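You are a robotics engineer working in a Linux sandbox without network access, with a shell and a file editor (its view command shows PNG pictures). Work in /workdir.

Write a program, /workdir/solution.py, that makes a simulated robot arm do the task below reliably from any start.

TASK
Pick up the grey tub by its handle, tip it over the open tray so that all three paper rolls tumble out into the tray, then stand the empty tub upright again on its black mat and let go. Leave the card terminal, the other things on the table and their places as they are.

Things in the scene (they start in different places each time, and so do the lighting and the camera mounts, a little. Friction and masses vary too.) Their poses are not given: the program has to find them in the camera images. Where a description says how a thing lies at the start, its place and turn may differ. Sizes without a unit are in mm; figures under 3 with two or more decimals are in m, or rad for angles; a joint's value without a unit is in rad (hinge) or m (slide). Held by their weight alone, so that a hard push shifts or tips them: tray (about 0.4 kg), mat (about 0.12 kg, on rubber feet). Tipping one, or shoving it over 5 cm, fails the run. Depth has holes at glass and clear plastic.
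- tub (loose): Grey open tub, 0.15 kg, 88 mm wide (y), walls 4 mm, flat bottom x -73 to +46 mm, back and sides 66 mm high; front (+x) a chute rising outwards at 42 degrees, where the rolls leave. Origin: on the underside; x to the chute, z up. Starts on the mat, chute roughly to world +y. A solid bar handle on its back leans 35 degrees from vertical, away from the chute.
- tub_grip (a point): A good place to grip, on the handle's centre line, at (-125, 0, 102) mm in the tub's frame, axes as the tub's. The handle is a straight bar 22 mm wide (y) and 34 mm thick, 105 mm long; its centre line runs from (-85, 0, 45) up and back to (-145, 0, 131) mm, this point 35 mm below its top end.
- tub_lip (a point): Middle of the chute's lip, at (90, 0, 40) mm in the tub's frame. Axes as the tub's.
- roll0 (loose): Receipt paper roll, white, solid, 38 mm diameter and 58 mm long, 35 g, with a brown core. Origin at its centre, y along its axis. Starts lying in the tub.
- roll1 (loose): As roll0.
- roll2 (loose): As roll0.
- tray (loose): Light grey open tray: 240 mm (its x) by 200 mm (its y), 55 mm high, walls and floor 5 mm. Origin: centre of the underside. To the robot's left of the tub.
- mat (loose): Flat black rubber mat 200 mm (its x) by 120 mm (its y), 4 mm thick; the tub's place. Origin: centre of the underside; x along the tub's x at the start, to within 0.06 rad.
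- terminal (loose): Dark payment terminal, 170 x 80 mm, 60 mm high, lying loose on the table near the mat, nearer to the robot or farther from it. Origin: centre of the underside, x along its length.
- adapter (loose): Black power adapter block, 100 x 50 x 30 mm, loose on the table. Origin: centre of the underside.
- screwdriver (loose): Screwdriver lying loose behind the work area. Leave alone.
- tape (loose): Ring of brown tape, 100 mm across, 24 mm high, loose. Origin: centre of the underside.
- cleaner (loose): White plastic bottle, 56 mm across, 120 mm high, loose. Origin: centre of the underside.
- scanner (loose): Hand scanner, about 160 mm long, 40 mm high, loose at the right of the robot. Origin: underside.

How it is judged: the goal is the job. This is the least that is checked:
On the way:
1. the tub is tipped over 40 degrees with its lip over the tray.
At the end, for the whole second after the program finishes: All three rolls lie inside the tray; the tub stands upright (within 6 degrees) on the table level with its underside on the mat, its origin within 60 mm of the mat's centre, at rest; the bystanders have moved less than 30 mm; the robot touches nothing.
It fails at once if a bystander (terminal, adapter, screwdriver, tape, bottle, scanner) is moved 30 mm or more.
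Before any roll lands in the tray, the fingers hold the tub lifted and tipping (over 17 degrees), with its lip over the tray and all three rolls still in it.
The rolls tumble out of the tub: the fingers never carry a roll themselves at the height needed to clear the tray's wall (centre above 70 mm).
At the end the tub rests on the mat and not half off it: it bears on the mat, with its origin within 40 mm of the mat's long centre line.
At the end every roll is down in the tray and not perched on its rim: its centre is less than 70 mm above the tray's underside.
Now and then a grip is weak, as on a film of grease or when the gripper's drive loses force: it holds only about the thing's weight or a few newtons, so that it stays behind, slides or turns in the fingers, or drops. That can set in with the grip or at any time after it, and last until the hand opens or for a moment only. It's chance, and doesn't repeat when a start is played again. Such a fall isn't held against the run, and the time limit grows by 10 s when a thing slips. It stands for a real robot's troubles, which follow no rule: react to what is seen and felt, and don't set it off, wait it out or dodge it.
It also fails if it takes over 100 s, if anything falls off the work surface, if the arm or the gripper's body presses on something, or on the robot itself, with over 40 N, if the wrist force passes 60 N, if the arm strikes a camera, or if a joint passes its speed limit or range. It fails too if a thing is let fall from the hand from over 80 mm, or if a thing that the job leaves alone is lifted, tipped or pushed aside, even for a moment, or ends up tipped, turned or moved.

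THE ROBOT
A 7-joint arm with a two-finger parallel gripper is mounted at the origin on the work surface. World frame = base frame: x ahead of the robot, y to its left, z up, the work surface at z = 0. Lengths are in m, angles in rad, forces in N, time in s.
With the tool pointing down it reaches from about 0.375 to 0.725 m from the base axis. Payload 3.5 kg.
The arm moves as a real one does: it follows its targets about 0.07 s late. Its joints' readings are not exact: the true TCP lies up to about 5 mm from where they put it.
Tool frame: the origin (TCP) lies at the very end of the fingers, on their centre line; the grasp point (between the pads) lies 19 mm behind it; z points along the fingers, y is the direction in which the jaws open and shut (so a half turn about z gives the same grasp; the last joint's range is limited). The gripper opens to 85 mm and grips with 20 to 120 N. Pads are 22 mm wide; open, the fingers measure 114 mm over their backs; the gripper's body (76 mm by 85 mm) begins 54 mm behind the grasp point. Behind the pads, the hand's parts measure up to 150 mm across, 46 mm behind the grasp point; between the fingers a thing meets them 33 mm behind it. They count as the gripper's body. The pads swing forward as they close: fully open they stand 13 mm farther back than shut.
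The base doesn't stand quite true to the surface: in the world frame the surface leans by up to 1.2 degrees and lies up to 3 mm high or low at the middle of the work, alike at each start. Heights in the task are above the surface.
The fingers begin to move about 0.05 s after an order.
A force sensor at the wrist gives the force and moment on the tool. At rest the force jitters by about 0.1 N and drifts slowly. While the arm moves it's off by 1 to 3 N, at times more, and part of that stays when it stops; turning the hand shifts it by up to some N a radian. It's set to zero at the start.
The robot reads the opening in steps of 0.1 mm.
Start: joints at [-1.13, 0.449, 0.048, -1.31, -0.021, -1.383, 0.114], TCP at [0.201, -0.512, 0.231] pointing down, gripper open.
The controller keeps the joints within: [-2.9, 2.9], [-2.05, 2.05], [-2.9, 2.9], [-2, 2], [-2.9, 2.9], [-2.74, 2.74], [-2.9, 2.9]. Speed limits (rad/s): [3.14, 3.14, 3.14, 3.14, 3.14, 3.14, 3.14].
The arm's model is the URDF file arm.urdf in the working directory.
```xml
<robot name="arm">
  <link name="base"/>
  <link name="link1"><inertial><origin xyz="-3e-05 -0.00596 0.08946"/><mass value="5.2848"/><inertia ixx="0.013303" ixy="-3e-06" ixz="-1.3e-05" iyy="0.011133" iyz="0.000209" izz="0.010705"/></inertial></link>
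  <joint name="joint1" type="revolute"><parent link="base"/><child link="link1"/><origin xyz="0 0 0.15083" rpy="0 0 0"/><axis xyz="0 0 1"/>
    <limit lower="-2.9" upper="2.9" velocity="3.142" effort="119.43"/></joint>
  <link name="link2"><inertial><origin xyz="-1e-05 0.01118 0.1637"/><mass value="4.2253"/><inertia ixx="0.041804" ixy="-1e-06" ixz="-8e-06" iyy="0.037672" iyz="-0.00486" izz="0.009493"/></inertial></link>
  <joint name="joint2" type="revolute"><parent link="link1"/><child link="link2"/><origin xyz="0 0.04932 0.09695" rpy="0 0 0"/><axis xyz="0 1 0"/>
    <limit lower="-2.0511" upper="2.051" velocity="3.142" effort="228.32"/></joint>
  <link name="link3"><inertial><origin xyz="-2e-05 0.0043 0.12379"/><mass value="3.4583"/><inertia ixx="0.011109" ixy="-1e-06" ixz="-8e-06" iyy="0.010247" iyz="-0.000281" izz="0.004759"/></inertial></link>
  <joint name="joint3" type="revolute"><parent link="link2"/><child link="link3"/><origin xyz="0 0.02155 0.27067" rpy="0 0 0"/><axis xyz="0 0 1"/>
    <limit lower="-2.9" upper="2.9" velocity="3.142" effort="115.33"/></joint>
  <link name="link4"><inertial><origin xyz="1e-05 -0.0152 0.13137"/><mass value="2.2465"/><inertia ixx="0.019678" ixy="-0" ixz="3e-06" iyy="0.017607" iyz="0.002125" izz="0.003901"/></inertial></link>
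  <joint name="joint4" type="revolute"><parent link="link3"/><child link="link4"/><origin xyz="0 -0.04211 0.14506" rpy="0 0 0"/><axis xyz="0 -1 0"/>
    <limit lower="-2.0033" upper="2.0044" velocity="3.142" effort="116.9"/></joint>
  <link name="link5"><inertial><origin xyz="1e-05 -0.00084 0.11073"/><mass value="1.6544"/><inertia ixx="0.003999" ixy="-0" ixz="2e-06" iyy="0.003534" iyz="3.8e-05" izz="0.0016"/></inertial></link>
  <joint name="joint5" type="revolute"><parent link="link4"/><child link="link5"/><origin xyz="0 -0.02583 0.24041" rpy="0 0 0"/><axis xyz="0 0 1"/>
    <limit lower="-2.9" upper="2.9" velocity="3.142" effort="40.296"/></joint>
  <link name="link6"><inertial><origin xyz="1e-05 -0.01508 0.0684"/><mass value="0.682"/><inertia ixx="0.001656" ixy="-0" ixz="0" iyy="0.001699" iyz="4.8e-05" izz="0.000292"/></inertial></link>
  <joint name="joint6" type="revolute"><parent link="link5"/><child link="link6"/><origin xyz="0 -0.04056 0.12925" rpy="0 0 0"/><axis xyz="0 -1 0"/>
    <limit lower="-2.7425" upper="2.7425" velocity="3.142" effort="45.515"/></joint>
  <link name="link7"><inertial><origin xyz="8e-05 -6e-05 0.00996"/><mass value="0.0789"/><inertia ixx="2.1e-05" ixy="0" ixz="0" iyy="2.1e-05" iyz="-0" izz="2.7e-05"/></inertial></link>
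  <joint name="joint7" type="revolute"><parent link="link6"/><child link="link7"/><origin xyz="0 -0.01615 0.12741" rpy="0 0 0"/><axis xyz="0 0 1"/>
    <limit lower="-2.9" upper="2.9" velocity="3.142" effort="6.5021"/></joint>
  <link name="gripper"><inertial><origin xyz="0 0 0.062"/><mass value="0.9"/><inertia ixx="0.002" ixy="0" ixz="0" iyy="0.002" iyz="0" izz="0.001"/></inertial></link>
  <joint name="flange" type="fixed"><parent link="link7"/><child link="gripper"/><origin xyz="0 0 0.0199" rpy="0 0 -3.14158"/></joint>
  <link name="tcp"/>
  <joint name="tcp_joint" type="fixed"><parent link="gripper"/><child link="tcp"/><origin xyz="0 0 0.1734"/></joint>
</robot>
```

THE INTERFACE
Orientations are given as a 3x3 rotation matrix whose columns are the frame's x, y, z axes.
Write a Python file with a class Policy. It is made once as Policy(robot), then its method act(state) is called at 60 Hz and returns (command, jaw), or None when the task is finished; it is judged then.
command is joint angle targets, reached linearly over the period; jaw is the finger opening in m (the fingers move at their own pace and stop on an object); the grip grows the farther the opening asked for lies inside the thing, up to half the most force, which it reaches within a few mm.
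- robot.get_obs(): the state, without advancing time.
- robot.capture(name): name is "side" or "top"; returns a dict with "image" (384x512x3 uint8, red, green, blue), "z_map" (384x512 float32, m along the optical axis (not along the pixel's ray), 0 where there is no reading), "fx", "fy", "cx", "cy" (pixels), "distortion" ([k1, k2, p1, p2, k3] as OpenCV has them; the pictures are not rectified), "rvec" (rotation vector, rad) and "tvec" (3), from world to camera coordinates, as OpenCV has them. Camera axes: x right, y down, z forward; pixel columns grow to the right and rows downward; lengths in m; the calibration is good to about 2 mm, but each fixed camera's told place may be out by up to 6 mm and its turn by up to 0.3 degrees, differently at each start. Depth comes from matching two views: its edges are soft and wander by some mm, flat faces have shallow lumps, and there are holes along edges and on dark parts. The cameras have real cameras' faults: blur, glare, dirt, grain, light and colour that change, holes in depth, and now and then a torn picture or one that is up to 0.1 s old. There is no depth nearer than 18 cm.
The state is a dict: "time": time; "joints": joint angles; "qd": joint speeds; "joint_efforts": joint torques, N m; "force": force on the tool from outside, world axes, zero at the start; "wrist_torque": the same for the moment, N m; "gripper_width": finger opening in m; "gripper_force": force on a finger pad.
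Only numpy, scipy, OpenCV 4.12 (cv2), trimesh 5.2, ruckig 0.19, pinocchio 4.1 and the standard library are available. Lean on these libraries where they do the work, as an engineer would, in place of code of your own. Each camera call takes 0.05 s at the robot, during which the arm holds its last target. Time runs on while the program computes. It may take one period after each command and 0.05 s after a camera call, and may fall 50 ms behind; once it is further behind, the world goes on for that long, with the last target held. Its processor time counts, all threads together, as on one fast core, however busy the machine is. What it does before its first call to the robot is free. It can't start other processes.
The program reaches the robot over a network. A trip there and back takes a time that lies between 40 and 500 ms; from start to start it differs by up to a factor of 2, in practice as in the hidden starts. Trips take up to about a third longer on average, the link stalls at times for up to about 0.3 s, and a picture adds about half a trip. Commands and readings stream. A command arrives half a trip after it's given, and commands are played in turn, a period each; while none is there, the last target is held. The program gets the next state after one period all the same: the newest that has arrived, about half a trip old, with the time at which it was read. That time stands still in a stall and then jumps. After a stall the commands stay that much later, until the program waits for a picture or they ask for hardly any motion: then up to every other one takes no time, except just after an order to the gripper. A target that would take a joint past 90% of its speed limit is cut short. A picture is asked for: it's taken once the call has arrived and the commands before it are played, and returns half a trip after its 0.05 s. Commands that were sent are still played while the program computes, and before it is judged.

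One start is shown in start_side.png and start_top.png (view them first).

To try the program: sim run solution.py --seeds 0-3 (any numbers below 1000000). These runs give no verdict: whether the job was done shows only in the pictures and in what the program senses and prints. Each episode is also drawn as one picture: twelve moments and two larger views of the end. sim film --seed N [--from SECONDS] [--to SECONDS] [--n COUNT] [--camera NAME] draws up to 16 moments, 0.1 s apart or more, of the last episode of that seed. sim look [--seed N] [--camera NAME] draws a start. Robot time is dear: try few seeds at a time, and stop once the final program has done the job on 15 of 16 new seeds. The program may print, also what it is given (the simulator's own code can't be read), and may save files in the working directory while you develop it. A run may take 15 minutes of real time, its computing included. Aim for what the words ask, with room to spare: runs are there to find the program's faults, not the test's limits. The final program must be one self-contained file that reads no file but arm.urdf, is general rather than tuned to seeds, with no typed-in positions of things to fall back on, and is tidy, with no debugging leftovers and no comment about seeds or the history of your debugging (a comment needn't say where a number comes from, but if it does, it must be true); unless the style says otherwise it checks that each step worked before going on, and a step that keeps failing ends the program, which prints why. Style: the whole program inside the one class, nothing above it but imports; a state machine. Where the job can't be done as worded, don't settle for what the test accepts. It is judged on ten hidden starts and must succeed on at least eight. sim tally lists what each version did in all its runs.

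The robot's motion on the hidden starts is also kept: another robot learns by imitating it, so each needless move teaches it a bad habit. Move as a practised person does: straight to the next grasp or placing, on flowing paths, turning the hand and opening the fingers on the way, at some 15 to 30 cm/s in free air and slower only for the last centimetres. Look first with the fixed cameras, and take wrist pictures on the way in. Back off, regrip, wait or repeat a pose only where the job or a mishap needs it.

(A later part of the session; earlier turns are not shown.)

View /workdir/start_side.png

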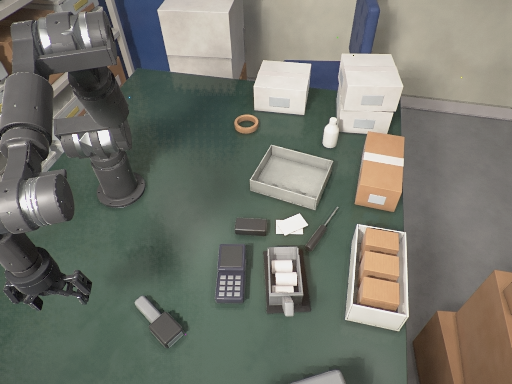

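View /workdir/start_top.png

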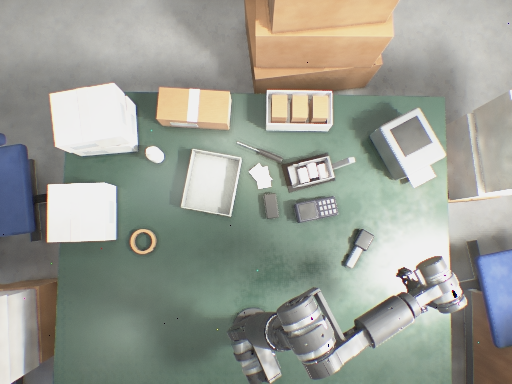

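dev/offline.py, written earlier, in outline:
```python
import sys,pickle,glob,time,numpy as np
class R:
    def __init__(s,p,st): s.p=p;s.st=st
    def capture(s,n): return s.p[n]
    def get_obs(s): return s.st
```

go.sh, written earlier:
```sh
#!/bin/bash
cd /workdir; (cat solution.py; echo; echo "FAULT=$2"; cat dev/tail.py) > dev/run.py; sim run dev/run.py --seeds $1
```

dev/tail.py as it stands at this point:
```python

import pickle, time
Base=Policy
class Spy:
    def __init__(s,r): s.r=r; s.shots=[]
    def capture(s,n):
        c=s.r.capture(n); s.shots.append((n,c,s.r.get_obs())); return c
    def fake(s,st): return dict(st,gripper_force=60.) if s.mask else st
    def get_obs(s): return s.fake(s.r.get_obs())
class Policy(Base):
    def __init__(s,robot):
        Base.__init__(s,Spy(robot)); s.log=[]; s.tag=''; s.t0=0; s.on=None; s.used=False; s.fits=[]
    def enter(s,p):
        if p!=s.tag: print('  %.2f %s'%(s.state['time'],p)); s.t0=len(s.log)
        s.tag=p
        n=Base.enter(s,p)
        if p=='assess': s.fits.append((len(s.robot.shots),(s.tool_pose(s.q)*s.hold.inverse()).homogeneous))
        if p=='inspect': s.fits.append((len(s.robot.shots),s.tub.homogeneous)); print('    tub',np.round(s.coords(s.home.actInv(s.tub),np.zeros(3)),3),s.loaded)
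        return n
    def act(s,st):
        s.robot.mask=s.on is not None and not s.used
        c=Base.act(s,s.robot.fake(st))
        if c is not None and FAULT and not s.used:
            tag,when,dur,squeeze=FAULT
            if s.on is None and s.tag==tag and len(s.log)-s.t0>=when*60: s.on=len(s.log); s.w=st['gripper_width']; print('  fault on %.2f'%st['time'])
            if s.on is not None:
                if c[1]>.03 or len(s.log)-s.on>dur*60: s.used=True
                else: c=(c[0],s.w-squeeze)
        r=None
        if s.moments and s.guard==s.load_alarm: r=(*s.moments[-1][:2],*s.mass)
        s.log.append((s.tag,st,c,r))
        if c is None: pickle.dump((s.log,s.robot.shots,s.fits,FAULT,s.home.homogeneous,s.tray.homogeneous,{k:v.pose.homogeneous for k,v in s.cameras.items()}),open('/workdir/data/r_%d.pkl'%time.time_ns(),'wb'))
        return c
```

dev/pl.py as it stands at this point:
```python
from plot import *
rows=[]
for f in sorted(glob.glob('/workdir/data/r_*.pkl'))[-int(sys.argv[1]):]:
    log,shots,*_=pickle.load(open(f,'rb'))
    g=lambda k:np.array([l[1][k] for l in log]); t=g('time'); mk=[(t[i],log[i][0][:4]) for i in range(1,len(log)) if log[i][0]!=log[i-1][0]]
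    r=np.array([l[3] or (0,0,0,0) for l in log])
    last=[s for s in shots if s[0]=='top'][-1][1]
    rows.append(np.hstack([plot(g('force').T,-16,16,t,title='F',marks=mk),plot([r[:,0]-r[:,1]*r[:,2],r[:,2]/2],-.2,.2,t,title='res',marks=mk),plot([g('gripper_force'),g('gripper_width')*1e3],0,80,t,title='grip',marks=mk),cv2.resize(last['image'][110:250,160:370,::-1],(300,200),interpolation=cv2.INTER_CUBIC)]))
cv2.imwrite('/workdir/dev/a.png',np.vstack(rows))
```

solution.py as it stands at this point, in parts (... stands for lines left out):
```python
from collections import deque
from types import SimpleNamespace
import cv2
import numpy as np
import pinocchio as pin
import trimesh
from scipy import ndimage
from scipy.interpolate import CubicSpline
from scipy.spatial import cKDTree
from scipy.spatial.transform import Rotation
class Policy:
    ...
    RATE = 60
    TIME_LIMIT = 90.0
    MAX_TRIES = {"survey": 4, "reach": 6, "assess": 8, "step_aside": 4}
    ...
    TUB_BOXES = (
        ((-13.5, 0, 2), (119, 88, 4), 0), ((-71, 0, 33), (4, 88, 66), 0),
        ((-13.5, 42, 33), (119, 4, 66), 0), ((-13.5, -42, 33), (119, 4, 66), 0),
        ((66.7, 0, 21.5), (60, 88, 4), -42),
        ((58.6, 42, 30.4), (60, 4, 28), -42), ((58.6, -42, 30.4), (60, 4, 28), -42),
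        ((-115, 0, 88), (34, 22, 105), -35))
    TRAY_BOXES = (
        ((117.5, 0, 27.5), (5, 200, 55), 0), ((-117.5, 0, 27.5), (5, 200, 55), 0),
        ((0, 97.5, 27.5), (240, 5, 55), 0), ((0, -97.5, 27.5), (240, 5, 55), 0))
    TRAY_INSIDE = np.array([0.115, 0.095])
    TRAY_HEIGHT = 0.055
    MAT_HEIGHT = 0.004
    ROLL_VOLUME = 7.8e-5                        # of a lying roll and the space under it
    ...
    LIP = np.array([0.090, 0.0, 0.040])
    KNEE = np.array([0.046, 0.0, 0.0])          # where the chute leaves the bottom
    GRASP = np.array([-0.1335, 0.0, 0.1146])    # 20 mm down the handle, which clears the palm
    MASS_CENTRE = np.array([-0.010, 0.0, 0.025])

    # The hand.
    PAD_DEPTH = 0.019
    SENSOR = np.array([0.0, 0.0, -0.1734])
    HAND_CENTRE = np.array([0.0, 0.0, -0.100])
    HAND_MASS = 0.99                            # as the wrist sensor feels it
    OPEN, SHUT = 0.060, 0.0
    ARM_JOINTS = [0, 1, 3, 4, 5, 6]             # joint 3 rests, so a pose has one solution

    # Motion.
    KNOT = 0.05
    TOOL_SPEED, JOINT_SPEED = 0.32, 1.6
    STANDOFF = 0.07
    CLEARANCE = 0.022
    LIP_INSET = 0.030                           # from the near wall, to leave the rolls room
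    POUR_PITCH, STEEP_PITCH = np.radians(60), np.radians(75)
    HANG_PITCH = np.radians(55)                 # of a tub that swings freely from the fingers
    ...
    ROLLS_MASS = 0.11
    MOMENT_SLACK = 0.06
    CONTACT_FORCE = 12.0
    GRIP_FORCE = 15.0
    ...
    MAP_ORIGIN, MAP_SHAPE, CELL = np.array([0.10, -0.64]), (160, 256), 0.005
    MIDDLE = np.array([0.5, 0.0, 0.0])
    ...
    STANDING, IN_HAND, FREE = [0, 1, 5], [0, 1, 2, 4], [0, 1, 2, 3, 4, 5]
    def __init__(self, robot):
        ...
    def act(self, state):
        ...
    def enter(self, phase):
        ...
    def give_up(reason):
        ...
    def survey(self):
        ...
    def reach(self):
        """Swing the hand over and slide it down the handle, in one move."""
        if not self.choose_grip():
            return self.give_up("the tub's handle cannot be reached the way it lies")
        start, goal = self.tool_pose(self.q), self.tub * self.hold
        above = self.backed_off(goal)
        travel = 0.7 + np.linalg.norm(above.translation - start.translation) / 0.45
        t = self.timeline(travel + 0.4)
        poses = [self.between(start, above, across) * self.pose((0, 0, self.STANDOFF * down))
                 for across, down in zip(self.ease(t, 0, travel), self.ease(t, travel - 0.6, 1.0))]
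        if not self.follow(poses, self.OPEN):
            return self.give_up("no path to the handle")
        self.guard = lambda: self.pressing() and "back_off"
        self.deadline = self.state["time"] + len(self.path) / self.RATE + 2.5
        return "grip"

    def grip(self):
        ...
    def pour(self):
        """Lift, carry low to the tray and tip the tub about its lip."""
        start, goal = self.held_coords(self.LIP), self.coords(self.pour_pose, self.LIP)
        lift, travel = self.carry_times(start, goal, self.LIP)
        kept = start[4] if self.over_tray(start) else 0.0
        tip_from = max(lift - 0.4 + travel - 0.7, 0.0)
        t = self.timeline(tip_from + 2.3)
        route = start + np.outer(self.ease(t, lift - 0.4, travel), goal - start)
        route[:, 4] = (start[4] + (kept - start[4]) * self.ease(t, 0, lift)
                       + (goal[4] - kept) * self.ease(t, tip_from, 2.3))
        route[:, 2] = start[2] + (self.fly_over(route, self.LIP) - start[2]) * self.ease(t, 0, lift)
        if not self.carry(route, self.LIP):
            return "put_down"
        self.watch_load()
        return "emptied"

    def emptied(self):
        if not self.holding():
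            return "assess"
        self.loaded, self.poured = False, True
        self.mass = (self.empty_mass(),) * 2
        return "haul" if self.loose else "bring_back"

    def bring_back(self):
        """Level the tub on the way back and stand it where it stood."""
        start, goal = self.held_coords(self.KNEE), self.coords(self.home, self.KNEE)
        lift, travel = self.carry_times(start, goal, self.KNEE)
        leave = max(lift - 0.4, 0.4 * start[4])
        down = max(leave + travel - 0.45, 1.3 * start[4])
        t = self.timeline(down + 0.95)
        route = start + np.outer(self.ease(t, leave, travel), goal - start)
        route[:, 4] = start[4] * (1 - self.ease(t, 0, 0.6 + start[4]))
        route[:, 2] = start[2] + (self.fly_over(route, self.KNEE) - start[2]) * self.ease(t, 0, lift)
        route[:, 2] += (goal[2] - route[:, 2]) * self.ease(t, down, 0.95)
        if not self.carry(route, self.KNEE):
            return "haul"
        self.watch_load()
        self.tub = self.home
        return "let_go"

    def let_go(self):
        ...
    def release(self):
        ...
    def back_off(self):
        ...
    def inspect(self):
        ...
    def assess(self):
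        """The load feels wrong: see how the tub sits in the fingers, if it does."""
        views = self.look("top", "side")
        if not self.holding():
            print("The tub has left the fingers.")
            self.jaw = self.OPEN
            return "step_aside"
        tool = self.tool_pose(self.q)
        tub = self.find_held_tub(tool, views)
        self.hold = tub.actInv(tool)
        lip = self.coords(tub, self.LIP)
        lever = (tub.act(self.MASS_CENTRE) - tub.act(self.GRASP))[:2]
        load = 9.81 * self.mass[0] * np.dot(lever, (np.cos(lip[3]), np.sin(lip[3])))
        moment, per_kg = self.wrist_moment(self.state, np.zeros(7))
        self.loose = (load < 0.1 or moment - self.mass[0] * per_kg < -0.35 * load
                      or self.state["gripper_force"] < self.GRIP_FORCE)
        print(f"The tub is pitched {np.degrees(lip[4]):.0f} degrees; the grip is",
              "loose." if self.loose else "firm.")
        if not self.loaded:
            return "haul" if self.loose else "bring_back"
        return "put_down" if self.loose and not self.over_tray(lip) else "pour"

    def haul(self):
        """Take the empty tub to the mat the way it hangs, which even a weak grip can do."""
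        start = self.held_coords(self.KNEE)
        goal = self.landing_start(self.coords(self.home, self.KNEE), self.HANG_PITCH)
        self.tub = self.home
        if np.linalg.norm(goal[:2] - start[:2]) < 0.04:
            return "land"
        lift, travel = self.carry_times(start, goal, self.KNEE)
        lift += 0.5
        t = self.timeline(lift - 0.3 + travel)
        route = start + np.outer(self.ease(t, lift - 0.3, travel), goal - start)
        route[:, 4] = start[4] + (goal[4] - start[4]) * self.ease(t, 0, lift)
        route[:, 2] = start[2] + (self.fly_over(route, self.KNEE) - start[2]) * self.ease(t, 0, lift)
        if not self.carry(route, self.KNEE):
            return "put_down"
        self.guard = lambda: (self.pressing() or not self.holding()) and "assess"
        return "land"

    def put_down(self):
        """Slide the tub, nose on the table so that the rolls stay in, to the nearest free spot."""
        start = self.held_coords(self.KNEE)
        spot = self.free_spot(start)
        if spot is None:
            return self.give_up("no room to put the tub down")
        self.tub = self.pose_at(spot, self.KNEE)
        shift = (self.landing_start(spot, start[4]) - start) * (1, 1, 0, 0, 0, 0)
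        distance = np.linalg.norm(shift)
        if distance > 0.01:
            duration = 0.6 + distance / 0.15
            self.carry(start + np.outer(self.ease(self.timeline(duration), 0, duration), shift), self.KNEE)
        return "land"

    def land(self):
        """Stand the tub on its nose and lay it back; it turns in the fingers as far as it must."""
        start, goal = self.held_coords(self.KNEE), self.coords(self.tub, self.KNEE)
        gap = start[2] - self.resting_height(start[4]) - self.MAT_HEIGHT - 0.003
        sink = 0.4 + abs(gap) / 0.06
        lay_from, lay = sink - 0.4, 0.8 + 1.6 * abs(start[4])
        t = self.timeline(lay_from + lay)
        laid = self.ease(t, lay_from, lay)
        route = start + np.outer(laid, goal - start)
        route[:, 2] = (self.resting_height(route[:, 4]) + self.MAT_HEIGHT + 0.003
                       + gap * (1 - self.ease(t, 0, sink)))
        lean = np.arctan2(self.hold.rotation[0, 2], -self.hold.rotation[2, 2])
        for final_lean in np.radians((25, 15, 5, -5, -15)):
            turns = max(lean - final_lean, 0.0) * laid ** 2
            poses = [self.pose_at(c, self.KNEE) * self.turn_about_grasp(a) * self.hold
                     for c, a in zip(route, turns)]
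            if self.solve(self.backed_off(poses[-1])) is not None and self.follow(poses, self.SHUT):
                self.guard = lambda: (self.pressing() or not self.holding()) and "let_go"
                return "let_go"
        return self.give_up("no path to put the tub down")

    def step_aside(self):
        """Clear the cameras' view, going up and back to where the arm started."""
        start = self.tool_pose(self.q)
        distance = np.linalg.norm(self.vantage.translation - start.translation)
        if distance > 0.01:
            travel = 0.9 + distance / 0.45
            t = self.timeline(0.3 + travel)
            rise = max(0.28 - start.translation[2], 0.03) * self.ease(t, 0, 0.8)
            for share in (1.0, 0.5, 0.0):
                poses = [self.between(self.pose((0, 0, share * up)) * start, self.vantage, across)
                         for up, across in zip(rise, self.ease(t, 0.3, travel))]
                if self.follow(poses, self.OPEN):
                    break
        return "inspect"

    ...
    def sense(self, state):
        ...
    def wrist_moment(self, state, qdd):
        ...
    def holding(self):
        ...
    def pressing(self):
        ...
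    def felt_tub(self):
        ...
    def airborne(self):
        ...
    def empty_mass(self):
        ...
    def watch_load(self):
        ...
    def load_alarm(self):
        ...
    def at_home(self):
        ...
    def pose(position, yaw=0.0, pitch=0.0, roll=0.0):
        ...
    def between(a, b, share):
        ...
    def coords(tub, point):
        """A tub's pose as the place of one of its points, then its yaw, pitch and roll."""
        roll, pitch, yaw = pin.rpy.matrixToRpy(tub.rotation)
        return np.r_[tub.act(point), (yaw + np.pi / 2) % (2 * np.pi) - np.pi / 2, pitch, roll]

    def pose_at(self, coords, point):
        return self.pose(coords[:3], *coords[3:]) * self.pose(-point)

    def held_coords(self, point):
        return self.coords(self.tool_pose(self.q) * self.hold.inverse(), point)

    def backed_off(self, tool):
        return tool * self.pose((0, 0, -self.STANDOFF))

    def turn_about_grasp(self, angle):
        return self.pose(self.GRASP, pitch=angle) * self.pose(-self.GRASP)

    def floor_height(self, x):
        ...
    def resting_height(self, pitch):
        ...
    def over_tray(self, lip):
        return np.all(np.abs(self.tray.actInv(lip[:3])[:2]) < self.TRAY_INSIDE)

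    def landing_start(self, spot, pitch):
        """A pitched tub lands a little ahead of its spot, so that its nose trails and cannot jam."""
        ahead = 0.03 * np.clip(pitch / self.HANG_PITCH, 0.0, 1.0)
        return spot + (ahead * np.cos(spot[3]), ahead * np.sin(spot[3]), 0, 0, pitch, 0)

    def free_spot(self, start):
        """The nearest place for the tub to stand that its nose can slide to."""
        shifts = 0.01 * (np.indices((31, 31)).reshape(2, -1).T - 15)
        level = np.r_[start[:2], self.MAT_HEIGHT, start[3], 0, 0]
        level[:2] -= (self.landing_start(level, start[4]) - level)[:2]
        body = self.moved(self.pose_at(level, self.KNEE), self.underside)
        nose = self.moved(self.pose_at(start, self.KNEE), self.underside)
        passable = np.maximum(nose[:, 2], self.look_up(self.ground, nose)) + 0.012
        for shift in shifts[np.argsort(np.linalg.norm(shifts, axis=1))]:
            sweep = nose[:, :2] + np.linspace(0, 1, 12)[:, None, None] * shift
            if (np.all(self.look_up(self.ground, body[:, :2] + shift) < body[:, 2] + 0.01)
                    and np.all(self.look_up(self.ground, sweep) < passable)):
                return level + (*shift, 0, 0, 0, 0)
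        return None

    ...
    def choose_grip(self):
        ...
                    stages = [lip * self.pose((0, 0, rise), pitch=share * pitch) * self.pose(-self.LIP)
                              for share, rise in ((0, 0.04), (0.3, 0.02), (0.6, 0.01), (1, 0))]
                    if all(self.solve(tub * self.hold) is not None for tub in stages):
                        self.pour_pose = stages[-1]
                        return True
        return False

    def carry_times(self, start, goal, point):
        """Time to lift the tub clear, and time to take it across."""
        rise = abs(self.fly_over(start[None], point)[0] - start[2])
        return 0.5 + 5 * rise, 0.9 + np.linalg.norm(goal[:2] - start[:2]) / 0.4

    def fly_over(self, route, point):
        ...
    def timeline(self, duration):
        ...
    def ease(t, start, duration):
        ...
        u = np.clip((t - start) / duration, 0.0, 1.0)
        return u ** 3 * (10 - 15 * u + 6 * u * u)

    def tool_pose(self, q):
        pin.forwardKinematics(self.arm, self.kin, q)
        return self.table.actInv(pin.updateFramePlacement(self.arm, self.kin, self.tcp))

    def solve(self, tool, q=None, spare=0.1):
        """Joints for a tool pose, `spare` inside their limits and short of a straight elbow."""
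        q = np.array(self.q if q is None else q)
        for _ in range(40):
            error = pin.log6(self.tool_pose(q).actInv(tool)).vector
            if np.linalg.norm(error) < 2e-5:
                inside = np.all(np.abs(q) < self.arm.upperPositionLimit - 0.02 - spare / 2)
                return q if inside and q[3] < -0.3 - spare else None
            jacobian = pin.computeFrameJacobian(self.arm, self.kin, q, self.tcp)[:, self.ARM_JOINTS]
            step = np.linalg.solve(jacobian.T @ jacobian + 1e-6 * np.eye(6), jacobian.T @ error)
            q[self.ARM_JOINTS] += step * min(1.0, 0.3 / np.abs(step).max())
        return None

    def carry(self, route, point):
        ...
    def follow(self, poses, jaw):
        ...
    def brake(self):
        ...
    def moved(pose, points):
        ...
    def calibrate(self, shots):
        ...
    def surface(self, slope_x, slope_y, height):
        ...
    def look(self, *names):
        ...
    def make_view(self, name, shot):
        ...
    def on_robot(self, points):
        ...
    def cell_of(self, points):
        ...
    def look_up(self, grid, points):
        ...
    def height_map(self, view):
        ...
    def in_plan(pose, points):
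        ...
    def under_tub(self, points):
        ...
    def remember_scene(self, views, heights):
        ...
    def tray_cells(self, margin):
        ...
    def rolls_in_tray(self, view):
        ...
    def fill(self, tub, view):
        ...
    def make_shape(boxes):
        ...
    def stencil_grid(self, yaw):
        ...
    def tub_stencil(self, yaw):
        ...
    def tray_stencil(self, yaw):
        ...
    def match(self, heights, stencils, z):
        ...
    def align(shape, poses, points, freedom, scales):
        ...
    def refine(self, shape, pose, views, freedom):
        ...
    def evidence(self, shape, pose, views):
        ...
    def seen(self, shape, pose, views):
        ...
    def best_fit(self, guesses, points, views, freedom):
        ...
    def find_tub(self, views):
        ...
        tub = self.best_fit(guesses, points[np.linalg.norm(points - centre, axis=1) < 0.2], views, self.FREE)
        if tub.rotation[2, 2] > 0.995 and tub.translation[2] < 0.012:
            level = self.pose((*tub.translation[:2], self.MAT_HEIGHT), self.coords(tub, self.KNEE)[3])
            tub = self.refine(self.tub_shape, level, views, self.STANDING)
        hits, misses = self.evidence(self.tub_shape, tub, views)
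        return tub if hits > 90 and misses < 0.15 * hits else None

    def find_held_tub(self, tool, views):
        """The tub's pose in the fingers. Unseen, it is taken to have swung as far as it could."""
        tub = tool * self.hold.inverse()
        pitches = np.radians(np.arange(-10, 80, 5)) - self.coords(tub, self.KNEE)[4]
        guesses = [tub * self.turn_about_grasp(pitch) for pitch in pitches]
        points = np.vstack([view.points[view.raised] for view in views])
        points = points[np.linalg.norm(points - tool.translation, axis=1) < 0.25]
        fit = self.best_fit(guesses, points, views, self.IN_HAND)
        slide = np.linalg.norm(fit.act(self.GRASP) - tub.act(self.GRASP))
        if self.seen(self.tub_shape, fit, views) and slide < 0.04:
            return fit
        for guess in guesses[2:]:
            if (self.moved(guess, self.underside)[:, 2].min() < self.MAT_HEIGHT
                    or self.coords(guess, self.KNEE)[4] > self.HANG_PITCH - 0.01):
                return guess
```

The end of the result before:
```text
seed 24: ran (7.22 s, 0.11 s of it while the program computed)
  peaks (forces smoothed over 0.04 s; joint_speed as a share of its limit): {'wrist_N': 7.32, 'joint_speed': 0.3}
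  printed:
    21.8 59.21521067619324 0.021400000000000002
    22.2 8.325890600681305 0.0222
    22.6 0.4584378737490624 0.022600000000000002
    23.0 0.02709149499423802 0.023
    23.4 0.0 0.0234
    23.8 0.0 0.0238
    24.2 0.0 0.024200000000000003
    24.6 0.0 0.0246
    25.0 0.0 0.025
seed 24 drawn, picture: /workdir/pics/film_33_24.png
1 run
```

```bash
cd /workdir; sed -i 's/c=(c\[0\],s.w-squeeze)/c=(c[0],squeeze\/1e3)/' dev/tail.py
python3 - <<'E'
s=open('solution.py').read()
s=s.replace("self.mass = (self.empty_mass(),) * 2","self.mass = (self.empty_mass(), self.empty_mass() + 0.025)")
open('solution.py','w').write(s)
E
dev/go.sh 24 "('pour',0.1,99,22.3)"; dev/go.sh 25 "('pour',1.2,99,22.3)"; cd dev; python3 pl.py 2
```

View /workdir/dev/a.png

```text
seed 24: ran (26.08 s, 1.82 s of it while the program computed)
  peaks (forces smoothed over 0.04 s; joint_speed as a share of its limit): {'wrist_N': 7.42, 'joint_speed': 0.32}
  printed:
      0.00 survey
      0.00 reach
      2.84 grip
      3.44 pour
      fault on 3.54
      4.52 assess
    The tub is pitched 25 degrees; the grip is loose.
      5.39 put_down
      5.39 land
      7.17 let_go
      7.17 release
      7.64 back_off
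      8.28 inspect
        tub [ 0.025 -0.024  0.     0.189 -0.     0.   ] True
      9.28 step_aside
      12.19 inspect
        tub [-0.005 -0.004  0.    -0.086  0.     0.   ] True
      13.05 reach
      15.66 grip
      16.30 pour
      19.95 emptied
      19.95 bring_back
      22.78 let_go
      22.78 release
      23.33 back_off
      23.97 inspect
    Done: three rolls in the tray, the empty tub on its mat.
        tub [ 0.004  0.003  0.     0.02  -0.     0.   ] False
seed 24 drawn, picture: /workdir/pics/film_34_24.png
1 run
seed 25: ran (11.4 s, 0.33 s of it while the program computed)
  peaks (forces smoothed over 0.04 s; joint_speed as a share of its limit): {'wrist_N': 12.61, 'joint_speed': 0.36}
  printed:
      0.00 survey
      0.00 reach
      3.32 grip
      3.92 pour
      fault on 5.12
      5.97 assess
    The tub is pitched 17 degrees; the grip is loose.
      6.73 put_down
      6.73 land
      8.24 let_go
      8.24 release
      8.74 back_off
      9.45 inspect
        tub [ 0.317  0.192  0.    -0.242  0.     0.   ] True
      10.01 reach
    Stopped: the tub's handle cannot be reached the way it lies
seed 25 drawn, picture: /workdir/pics/film_35_25.png
1 run
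```

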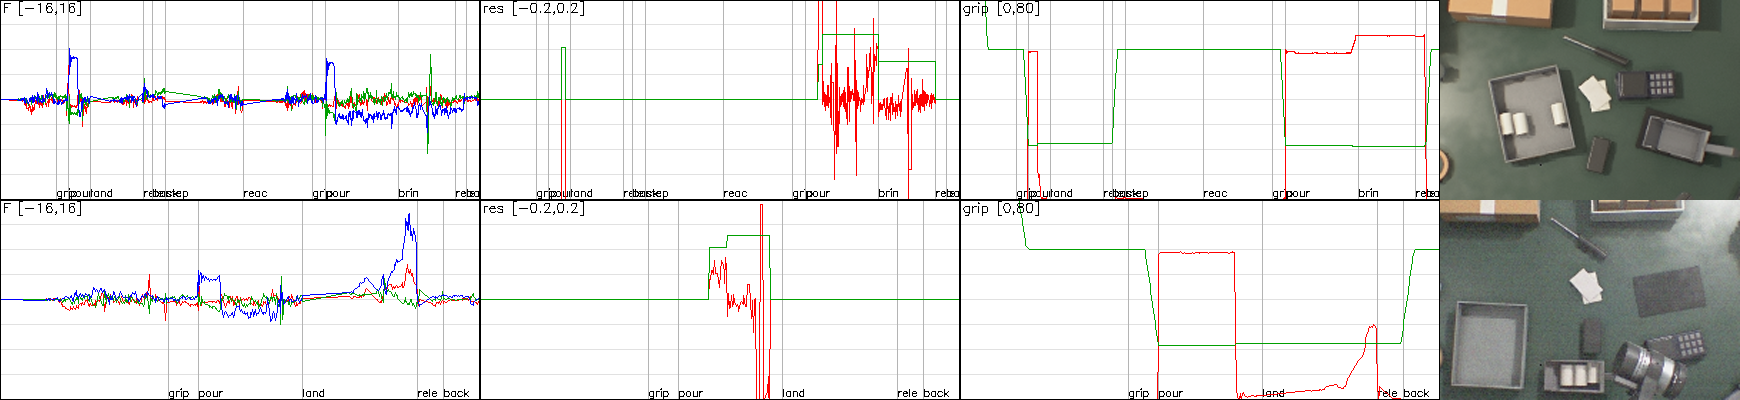

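```bash
cd /workdir; cat > dev/fits.py <<'E'
from offline import *
import cv2, pinocchio as pin
from scipy.spatial.transform import Rotation as Rot
rows=[]
for f in sorted(glob.glob('/workdir/data/r_*.pkl'))[-int(sys.argv[1]):]:
    log,shots,fits,FAULT,home,tray,cams=pickle.load(open(f,'rb')); prev=2
    for n,X in fits:
        X=pin.SE3(X);row=[]
        for name,c,st in shots[prev:n]:
            K=np.array([[c['fx'],0,c['cx']],[0,c['fy'],c['cy']],[0,0,1]]);C=pin.SE3(cams[name]).inverse()*X
            pr=lambda p:cv2.projectPoints(p@C.rotation.T+C.translation,np.zeros(3),np.zeros(3),K,c['distortion'])[0][:,0]
            u=pr(np.array([[-.03,0,.05]]))[0].astype(int);x0,y0=np.clip(u-50,0,(412,284))
            im=cv2.resize(c['image'][y0:y0+100,x0:x0+100,::-1],(300,300),interpolation=cv2.INTER_CUBIC)
            for ce,sz,pt in [Policy.TUB_BOXES[i] for i in(2,3,4,7)]:
                cs=np.array([[a,b,d] for a in(-.5,.5) for b in(-.5,.5) for d in(-.5,.5)]);p=(pr((Rot.from_euler('y',pt,degrees=True).apply(cs*sz)+ce)/1e3)-(x0,y0)+.5)*3
                for i in range(8):
                    for j in(1,2,4):
                        if i<i^j: cv2.line(im,tuple(p[i].astype(int).tolist()),tuple(p[i^j].astype(int).tolist()),(0,0,255),1)
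            cv2.putText(im,'%s %.1f'%(name,st['time']),(2,14),0,.5,(0,255,255));rows.append(im)
        prev=n
    while len(rows)%6: rows.append(np.zeros((300,300,3),np.uint8))
cv2.imwrite('/workdir/dev/a.png',np.vstack([np.hstack(rows[i:i+6]) for i in range(0,len(rows),6)]))
E
python3 dev/fits.py 2; sim film --seed 25 --from 5 --to 9.5 --n 12 --camera top
```

View /workdir/dev/a.png

View /workdir/pics/film_35_25.png

```text
picture: /workdir/pics/part_1_25.png
```

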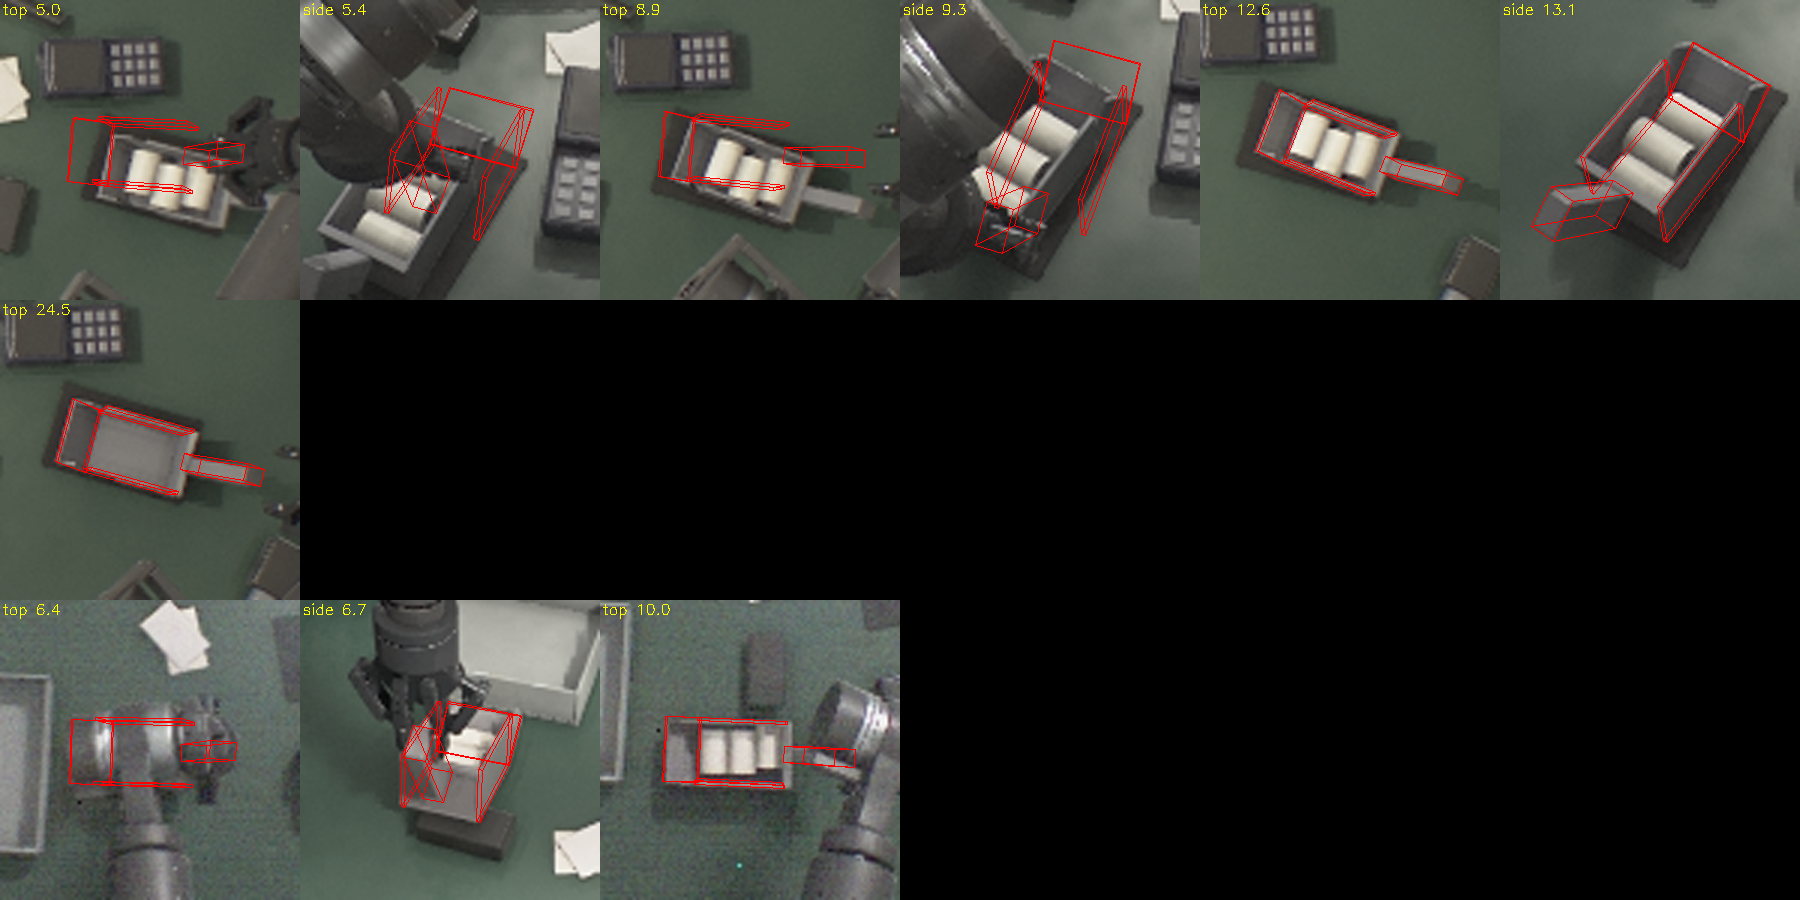

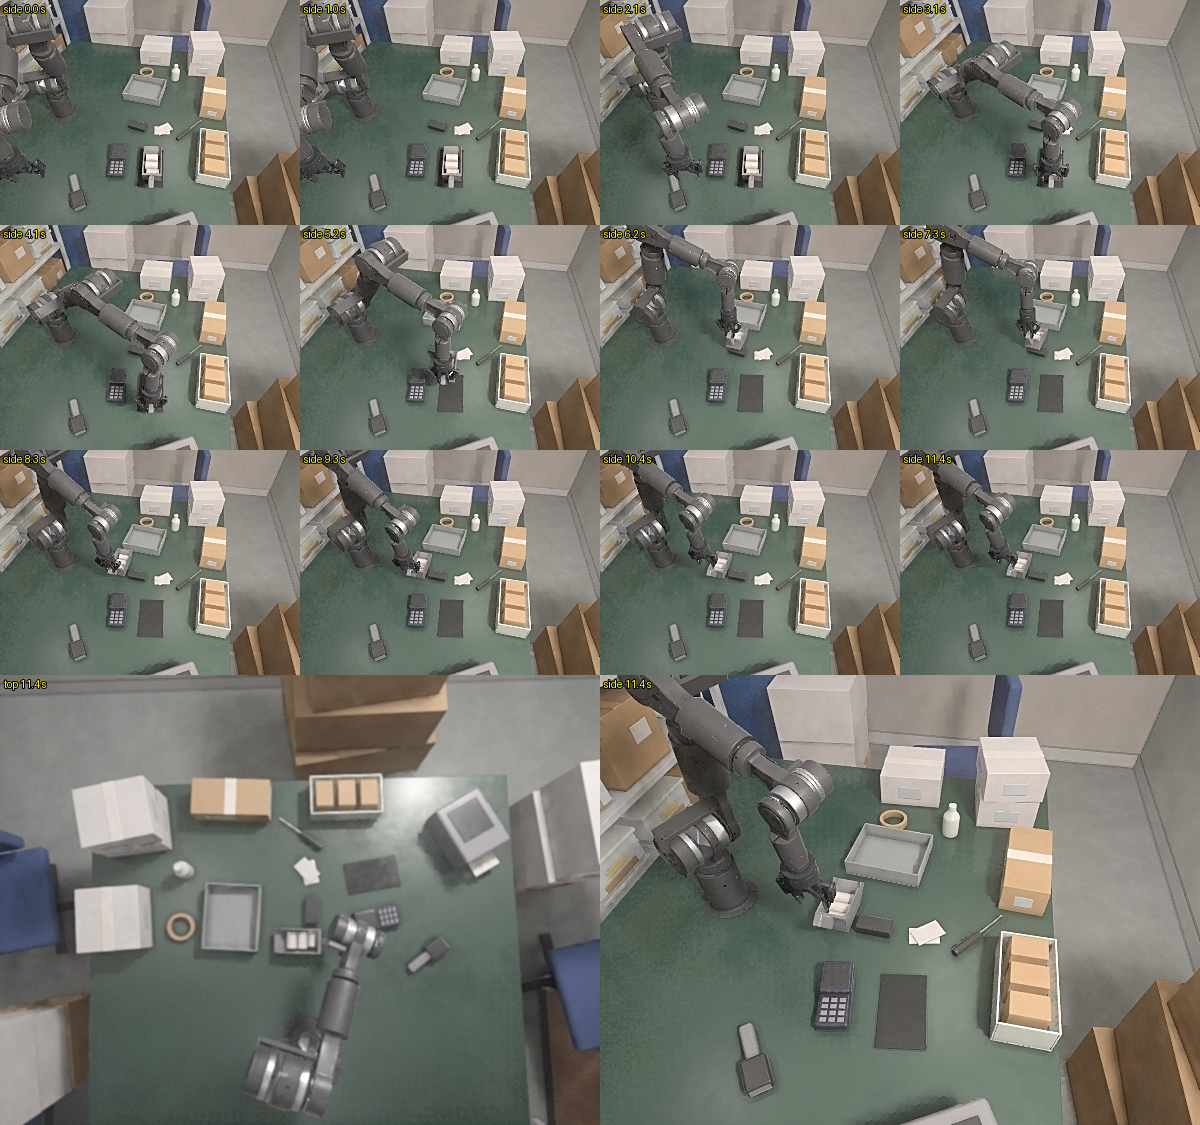

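```bash
cd /workdir; python3 - <<'E'
s=open('solution.py').read()
def sub(a,b,new):
    global s
    i=s.index(a);j=s.index(b,i);s=s[:i]+new+s[j:]
def rep(a,b):
    global s
    assert s.count(a)==1,(a,s.count(a)); s=s.replace(a,b)
rep('''        if not self.choose_grip():
            return self.give_up("the tub's handle cannot be reached the way it lies")
''','''        plan = self.plan_job(self.tub) or self.plan_job(self.tub, level_return=False)
        if not plan:
            return self.give_up("the tub's handle cannot be reached the way it lies")
        self.hold, self.pour_pose = plan
''')
sub('        start, goal = self.held_coords(self.LIP), self.coords(self.pour_pose','        self.watch_load()','''        if not self.carry(self.pour_route(self.held_tub(), self.pour_pose)):
            return "put_down"
''')
sub('        start, goal = self.held_coords(self.KNEE), self.coords(self.home','        self.watch_load()','''        if not self.carry(self.return_route(self.held_tub())):
            return "haul"
''')
sub('    def haul(self):','    def step_aside','''    def haul(self):
        """Take the empty tub to the mat the way it hangs, which even a weak grip can do."""
        start = self.coords(self.held_tub(), self.KNEE)
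        goal = self.landing_start(self.coords(self.home, self.KNEE), self.HANG_PITCH)
        self.tub = self.home
        if np.linalg.norm(goal[:2] - start[:2]) < 0.04:
            return "land"
        lift, travel = self.carry_times(start, goal, self.KNEE)
        lift += 0.5
        t = self.timeline(lift - 0.3 + travel)
        route = start + np.outer(self.ease(t, lift - 0.3, travel), goal - start)
        route[:, 4] = start[4] + (goal[4] - start[4]) * self.ease(t, 0, lift)
        route[:, 2] = start[2] + (self.fly_over(route, self.KNEE) - start[2]) * self.ease(t, 0, lift)
        if not self.carry([self.pose_at(c, self.KNEE) for c in route]):
            return "put_down"
        self.guard = lambda: (self.pressing() or not self.holding()) and "assess"
        return "land"

    def put_down(self):
        """Slide the tub, nose on the table so that the rolls stay in, to the nearest free spot."""
        held = self.held_tub()
        for shift, self.tub in self.free_spots(held):
            if not self.plan_job(self.tub):
                continue
            duration = 0.6 + np.linalg.norm(shift) / 0.15
            steps = self.ease(self.timeline(duration), 0, duration)
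            if not shift.any() or self.carry([self.pose((*(step * shift), 0)) * held for step in steps]):
                return "land"
        return self.give_up("no room to put the tub down")

    def land(self):
        """Stand the tub on its nose and lay it back; it turns in the fingers as far as it must."""
        start, goal = self.coords(self.held_tub(), self.KNEE), self.coords(self.tub, self.KNEE)
        level = self.MAT_HEIGHT + 0.003
        gap = start[2] - self.resting_height(start[4]) - level
        sink = 0.4 + abs(gap) / 0.06
        lay_from, lay = sink - 0.4, 0.8 + 1.6 * abs(start[4])
        t = self.timeline(lay_from + lay)
        laid = self.ease(t, lay_from, lay)
        route = start + np.outer(laid, goal - start)
        route[:, 2] = level + self.resting_height(route[:, 4]) + gap * (1 - self.ease(t, 0, sink))
        lean = np.arctan2(self.hold.rotation[0, 2], -self.hold.rotation[2, 2])
        for final_lean in sorted(self.LEANS, reverse=True):
            turns = max(lean - final_lean, 0.0) * laid ** 2
            poses = [self.pose_at(c, self.KNEE) * self.turn_about_grasp(a) * self.hold
                     for c, a in zip(route, turns)]
            if self.trace([self.backed_off(poses[-1])]) and self.follow(poses, self.SHUT):
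                self.guard = lambda: (self.pressing() or not self.holding()) and "let_go"
                return "let_go"
        return self.give_up("no path to put the tub down")

''')
rep('''        if not self.holding():
            print("The tub has left the fingers.")
            self.jaw = self.OPEN
            return "step_aside"
        tool = self.tool_pose(self.q)
        tub = self.find_held_tub(tool, views)
        self.hold = tub.actInv(tool)
''','''        tub = self.find_held_tub(views) if self.holding() else None
        if tub is None:
            print("The tub has left the fingers.")
            return "step_aside"
        self.hold = tub.actInv(self.tool_pose(self.q))
''')
sub('    def held_coords','    def backed_off','''    def held_tub(self):
        return self.tool_pose(self.q) * self.hold.inverse()

''')
sub('    def free_spot(','    def carry_times','''    def free_spots(self, held):
        """Shifts that the tub's nose can slide, nearest first, each with a place to stand there."""
        start = self.coords(held, self.KNEE)
        level = np.r_[start[:2], self.MAT_HEIGHT, start[3], 0, 0]
        level[:2] -= (self.landing_start(level, start[4]) - level)[:2]
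        spot = self.pose_at(level, self.KNEE)
        body, nose = self.moved(spot, self.underside), self.moved(held, self.underside)
        passable = np.maximum(nose[:, 2], self.look_up(self.ground, nose)) + 0.012
        shifts = 0.015 * (np.indices((25, 25)).reshape(2, -1).T - 12)
        for shift in shifts[np.argsort(np.linalg.norm(shifts, axis=1))]:
            sweep = nose[:, :2] + np.linspace(0, 1, 12)[:, None, None] * shift
            if (np.all(self.look_up(self.ground, body[:, :2] + shift) < body[:, 2] + 0.01)
                    and np.all(self.look_up(self.ground, sweep) < passable)):
                yield shift, self.pose((*shift, 0)) * spot

    # ------------------------------------------------------------------ planning

    def plan_job(self, tub, level_return=True):
        """A hold and a pouring pose with which the arm can do what is left of the job, or None."""
        holds = [self.pose(self.GRASP, pitch=np.pi - lean) * self.pose((0, 0, self.PAD_DEPTH))
                 for lean in self.LEANS]
        stands = (tub, self.home) if level_return else (tub,)
        holds = [hold for hold in holds
                 if all(self.trace([self.backed_off(stand * hold), stand * hold]) for stand in stands)]
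        if not holds or not self.loaded:
            return (holds[0], None) if holds else None
        for veer in np.radians((0, 10, -10, 20, -20, 30, -30, 45)):
            pour_pose = self.pouring_pose(veer)
            route = self.pour_route(tub, pour_pose) + (self.return_route(pour_pose) if level_return else [])
            for hold in holds:
                if self.trace([pose * hold for pose in route[::3]]):
                    return hold, pour_pose
        return None

    def pouring_pose(self, veer):
        """The tub fully tipped, its lip just inside the tray's near wall, `veer` off square."""
        along = np.array([-np.sin(veer), np.cos(veer)])
        back = (self.TRAY_INSIDE[1] - self.LIP_INSET - 0.03 * abs(along[0])) / along[1]
        lip = (*(-back * along), self.TRAY_HEIGHT + self.CLEARANCE)
        pitch = self.STEEP_PITCH if self.poured else self.POUR_PITCH
        return self.tray * self.pose(lip, np.pi / 2 + veer, pitch) * self.pose(-self.LIP)

    def pour_route(self, tub, pour_pose):
        start, goal = self.coords(tub, self.LIP), self.coords(pour_pose, self.LIP)
        lift, travel = self.carry_times(start, goal, self.LIP)
        carried = start[4] if self.over_tray(start) else 0.0
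        tip_from = lift + travel - 1.1
        t = self.timeline(tip_from + 2.3)
        route = start + np.outer(self.ease(t, lift - 0.4, travel), goal - start)
        route[:, 4] = (start[4] + (carried - start[4]) * self.ease(t, 0, lift)
                       + (goal[4] - carried) * self.ease(t, tip_from, 2.3))
        route[:, 2] = start[2] + (self.fly_over(route, self.LIP) - start[2]) * self.ease(t, 0, lift)
        return [self.pose_at(c, self.LIP) for c in route]

    def return_route(self, tub):
        start, goal = self.coords(tub, self.KNEE), self.coords(self.home, self.KNEE)
        lift, travel = self.carry_times(start, goal, self.KNEE)
        leave = max(lift - 0.4, 0.4 * start[4])
        down = max(leave + travel - 0.45, 1.3 * start[4])
        t = self.timeline(down + 0.95)
        route = start + np.outer(self.ease(t, leave, travel), goal - start)
        route[:, 4] = start[4] * (1 - self.ease(t, 0, 0.6 + abs(start[4])))
        route[:, 2] = start[2] + (self.fly_over(route, self.KNEE) - start[2]) * self.ease(t, 0, lift)
        route[:, 2] += (goal[2] - route[:, 2]) * self.ease(t, down, 0.95)
        return [self.pose_at(c, self.KNEE) for c in route]

''')
sub('    def solve(self','        strides =','''    def solve(self, tool, q):
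        q = np.array(q)
        for _ in range(30):
            error = pin.log6(self.tool_pose(q).actInv(tool)).vector
            if np.linalg.norm(error) < 2e-5:
                return q
            jacobian = pin.computeFrameJacobian(self.arm, self.kin, q, self.tcp)[:, self.ARM_JOINTS]
            step = np.linalg.solve(jacobian.T @ jacobian + 1e-6 * np.eye(6), jacobian.T @ error)
            q[self.ARM_JOINTS] += step * min(1.0, 0.3 / np.abs(step).max())
        return None

    def trace(self, poses, spare=0.03):
        """Joints for each tool pose, inside their limits and short of a straight elbow, or None."""
        knots = [self.q]
        for pose in poses:
            q = self.solve(pose, knots[-1])
            if (q is None or q[3] > -0.28 - 3 * spare
                    or np.any(np.abs(q) > self.arm.upperPositionLimit - 0.025 - spare)):
                return None
            knots.append(q)
        return knots[1:]

    def carry(self, route):
        return self.follow([tub * self.hold for tub in route], self.SHUT)

    def follow(self, poses, jaw):
        """Queue a move through tool poses a knot apart, slowed wherever it would be too fast."""
        knots = self.trace(poses, spare=0.0)
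        if not knots:
            return False
''')
sub('    def find_held_tub','        pitches =','''    def find_held_tub(self, views):
        """The tub's pose in the fingers, or None. Felt but unseen, it has swung as far as it could."""
        tub = self.held_tub()
''')
rep("points - tool.translation, axis=1) < 0.25]","points - tub.act(self.GRASP), axis=1) < 0.25]")
i=s.index("        for guess in guesses[2:]:")
s=s[:i]+'''        if self.state["gripper_force"] < 0.5:
            return None
        return next(guess for guess in guesses[2:]
                    if self.moved(guess, self.underside)[:, 2].min() < self.MAT_HEIGHT
                    or self.coords(guess, self.KNEE)[4] > self.HANG_PITCH - 0.01)
'''
rep("    OPEN, SHUT = 0.060, 0.0\n","    OPEN, SHUT = 0.060, 0.0\n    LEANS = np.radians((25, 15, 5, 35, -5, -15, 45))    # back from the tub's vertical, best first\n")
open('solution.py','w').write(s)
s=open('dev/tail.py').read()
s=s.replace("                else: c=","                elif len(s.log)-s.on>30 and all(l[4]==0 for l in s.log[-8:]): s.used=True\n                else: c=").replace("s.log.append((s.tag,st,c,r))","s.log.append((s.tag,st,c,r,st['gripper_force']))")
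open('dev/tail.py','w').write(s)
E
cat > dev/mc.py <<'E'
from offline import *
import collections
p,st,_,_=next(sets());P=Policy(R(p,st));P.sense(st);P.survey();q0=P.q.copy();rng=np.random.default_rng(0);C=collections.Counter();mx=0;cpu=0;V=0
for k in range(600):
    while True:
        tub=P.pose((rng.uniform(.33,.68),rng.uniform(-.36,-.11),.004),np.radians(rng.uniform(68,110)));g=np.linalg.norm(tub.act(np.array([-.125,0,.1]))[:2])
        if .38<g<.735:break
    P.tub=P.home=tub;P.tray=P.pose((rng.uniform(.34,.68),rng.uniform(.12,.36),0),rng.uniform(-.32,.32))
    P.ground=.055*P.tray_cells(.015);P.q=q0;P.path.clear();o=[];Q=[q0]
    for f in(P.reach,P.pour,P.bring_back,P.back_off):
        t0=time.process_time();o.append(f());cpu=max(cpu,time.process_time()-t0)
        if not P.path: break
        Q+=[x[0] for x in P.path];P.q=P.path[-1][0];P.path.clear()
    ok=o==['grip','emptied','let_go','inspect']
    if not ok: print(o,P.coords(tub,np.zeros(3))[[0,1,3]],P.coords(P.tray,np.zeros(3))[[0,1,3]]);continue
    mx=max(mx,abs(np.diff(Q,axis=0)).max()*60)
    C['lean',round(np.degrees(np.arcsin(P.hold.rotation[0,2])))]+=1;C['veer',round(np.degrees(P.coords(P.pour_pose,P.LIP)[3]-np.pi/2-P.coords(P.tray,P.LIP)[3]))]+=1
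print(sorted(C.items()),mx,cpu)
E
OMP_NUM_THREADS=1 python3 dev/mc.py
```

```text
Stopped: the tub's handle cannot be reached the way it lies
['done'] [ 0.542 -0.178  1.585] [ 0.658  0.316 -0.318]
Stopped: the tub's handle cannot be reached the way it lies
['done'] [ 0.655 -0.118  1.198] [0.634 0.355 0.293]
Stopped: the tub's handle cannot be reached the way it lies
['done'] [ 0.638 -0.157  1.676] [0.666 0.342 0.159]
Stopped: the tub's handle cannot be reached the way it lies
['done'] [ 0.623 -0.171  1.694] [ 0.65   0.317 -0.205]
Stopped: the tub's handle cannot be reached the way it lies
['done'] [ 0.495 -0.154  1.314] [ 0.63   0.333 -0.272]
Stopped: the tub's handle cannot be reached the way it lies
['done'] [ 0.493 -0.153  1.571] [0.665 0.292 0.264]
Stopped: the tub's handle cannot be reached the way it lies
['done'] [ 0.339 -0.195  1.488] [0.644 0.326 0.022]
Stopped: the tub's handle cannot be reached the way it lies
['done'] [ 0.445 -0.214  1.262] [ 0.679  0.277 -0.024]
Stopped: the tub's handle cannot be reached the way it lies
['done'] [ 0.37  -0.24   1.714] [0.655 0.323 0.301]
Stopped: the tub's handle cannot be reached the way it lies
['done'] [ 0.679 -0.179  1.436] [ 0.652  0.291 -0.107]
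Stopped: the tub's handle cannot be reached the way it lies
['done'] [ 0.472 -0.337  1.328] [ 0.674  0.351 -0.318]
Stopped: the tub's handle cannot be reached the way it lies
['done'] [ 0.332 -0.17   1.646] [ 0.662  0.343 -0.05 ]
Stopped: the tub's handle cannot be reached the way it lies
['done'] [ 0.671 -0.172  1.271] [ 0.66   0.322 -0.036]
Stopped: the tub's handle cannot be reached the way it lies
['done'] [ 0.592 -0.236  1.451] [ 0.642  0.329 -0.075]
Stopped: the tub's handle cannot be reached the way it lies
['done'] [ 0.579 -0.147  1.52 ] [ 0.655  0.292 -0.271]
Stopped: the tub's handle cannot be reached the way it lies
['done'] [ 0.347 -0.256  1.687] [ 0.647  0.347 -0.075]
Stopped: the tub's handle cannot be reached the way it lies
['done'] [ 0.576 -0.21   1.307] [0.678 0.309 0.111]
Stopped: the tub's handle cannot be reached the way it lies
['done'] [ 0.532 -0.27   1.742] [0.674 0.3   0.263]
Stopped: the tub's handle cannot be reached the way it lies
['done'] [ 0.432 -0.355  1.724] [ 0.667  0.335 -0.296]
Stopped: the tub's handle cannot be reached the way it lies
['done'] [ 0.473 -0.246  1.285] [ 0.67   0.318 -0.187]
Stopped: the tub's handle cannot be reached the way it lies
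['done'] [ 0.448 -0.213  1.785] [0.674 0.328 0.304]
Stopped: the tub's handle cannot be reached the way it lies
['done'] [ 0.334 -0.337  1.296] [0.674 0.28  0.09 ]
Stopped: the tub's handle cannot be reached the way it lies
['done'] [ 0.375 -0.289  1.85 ] [ 0.659  0.348 -0.312]
Stopped: the tub's handle cannot be reached the way it lies
['done'] [ 0.579 -0.316  1.405] [ 0.68   0.332 -0.221]
Stopped: the tub's handle cannot be reached the way it lies
['done'] [ 0.473 -0.137  1.208] [0.669 0.274 0.208]
Stopped: the tub's handle cannot be reached the way it lies
['done'] [ 0.348 -0.158  1.304] [ 0.664  0.283 -0.095]
Stopped: the tub's handle cannot be reached the way it lies
['done'] [ 0.572 -0.36   1.326] [0.342 0.17  0.088]
Stopped: the tub's handle cannot be reached the way it lies
['done'] [ 0.523 -0.255  1.783] [0.669 0.318 0.041]
[(('lean', -15), 13), (('lean', -5), 76), (('lean', 5), 68), (('lean', 15), 98), (('lean', 25), 305), (('lean', 35), 6), (('lean', 45), 6), (('veer', 0), 491), (('veer', 10), 55), (('veer', 20), 21), (('veer', 30), 5)] 1.4444110140740163 0.38148460900000103
```

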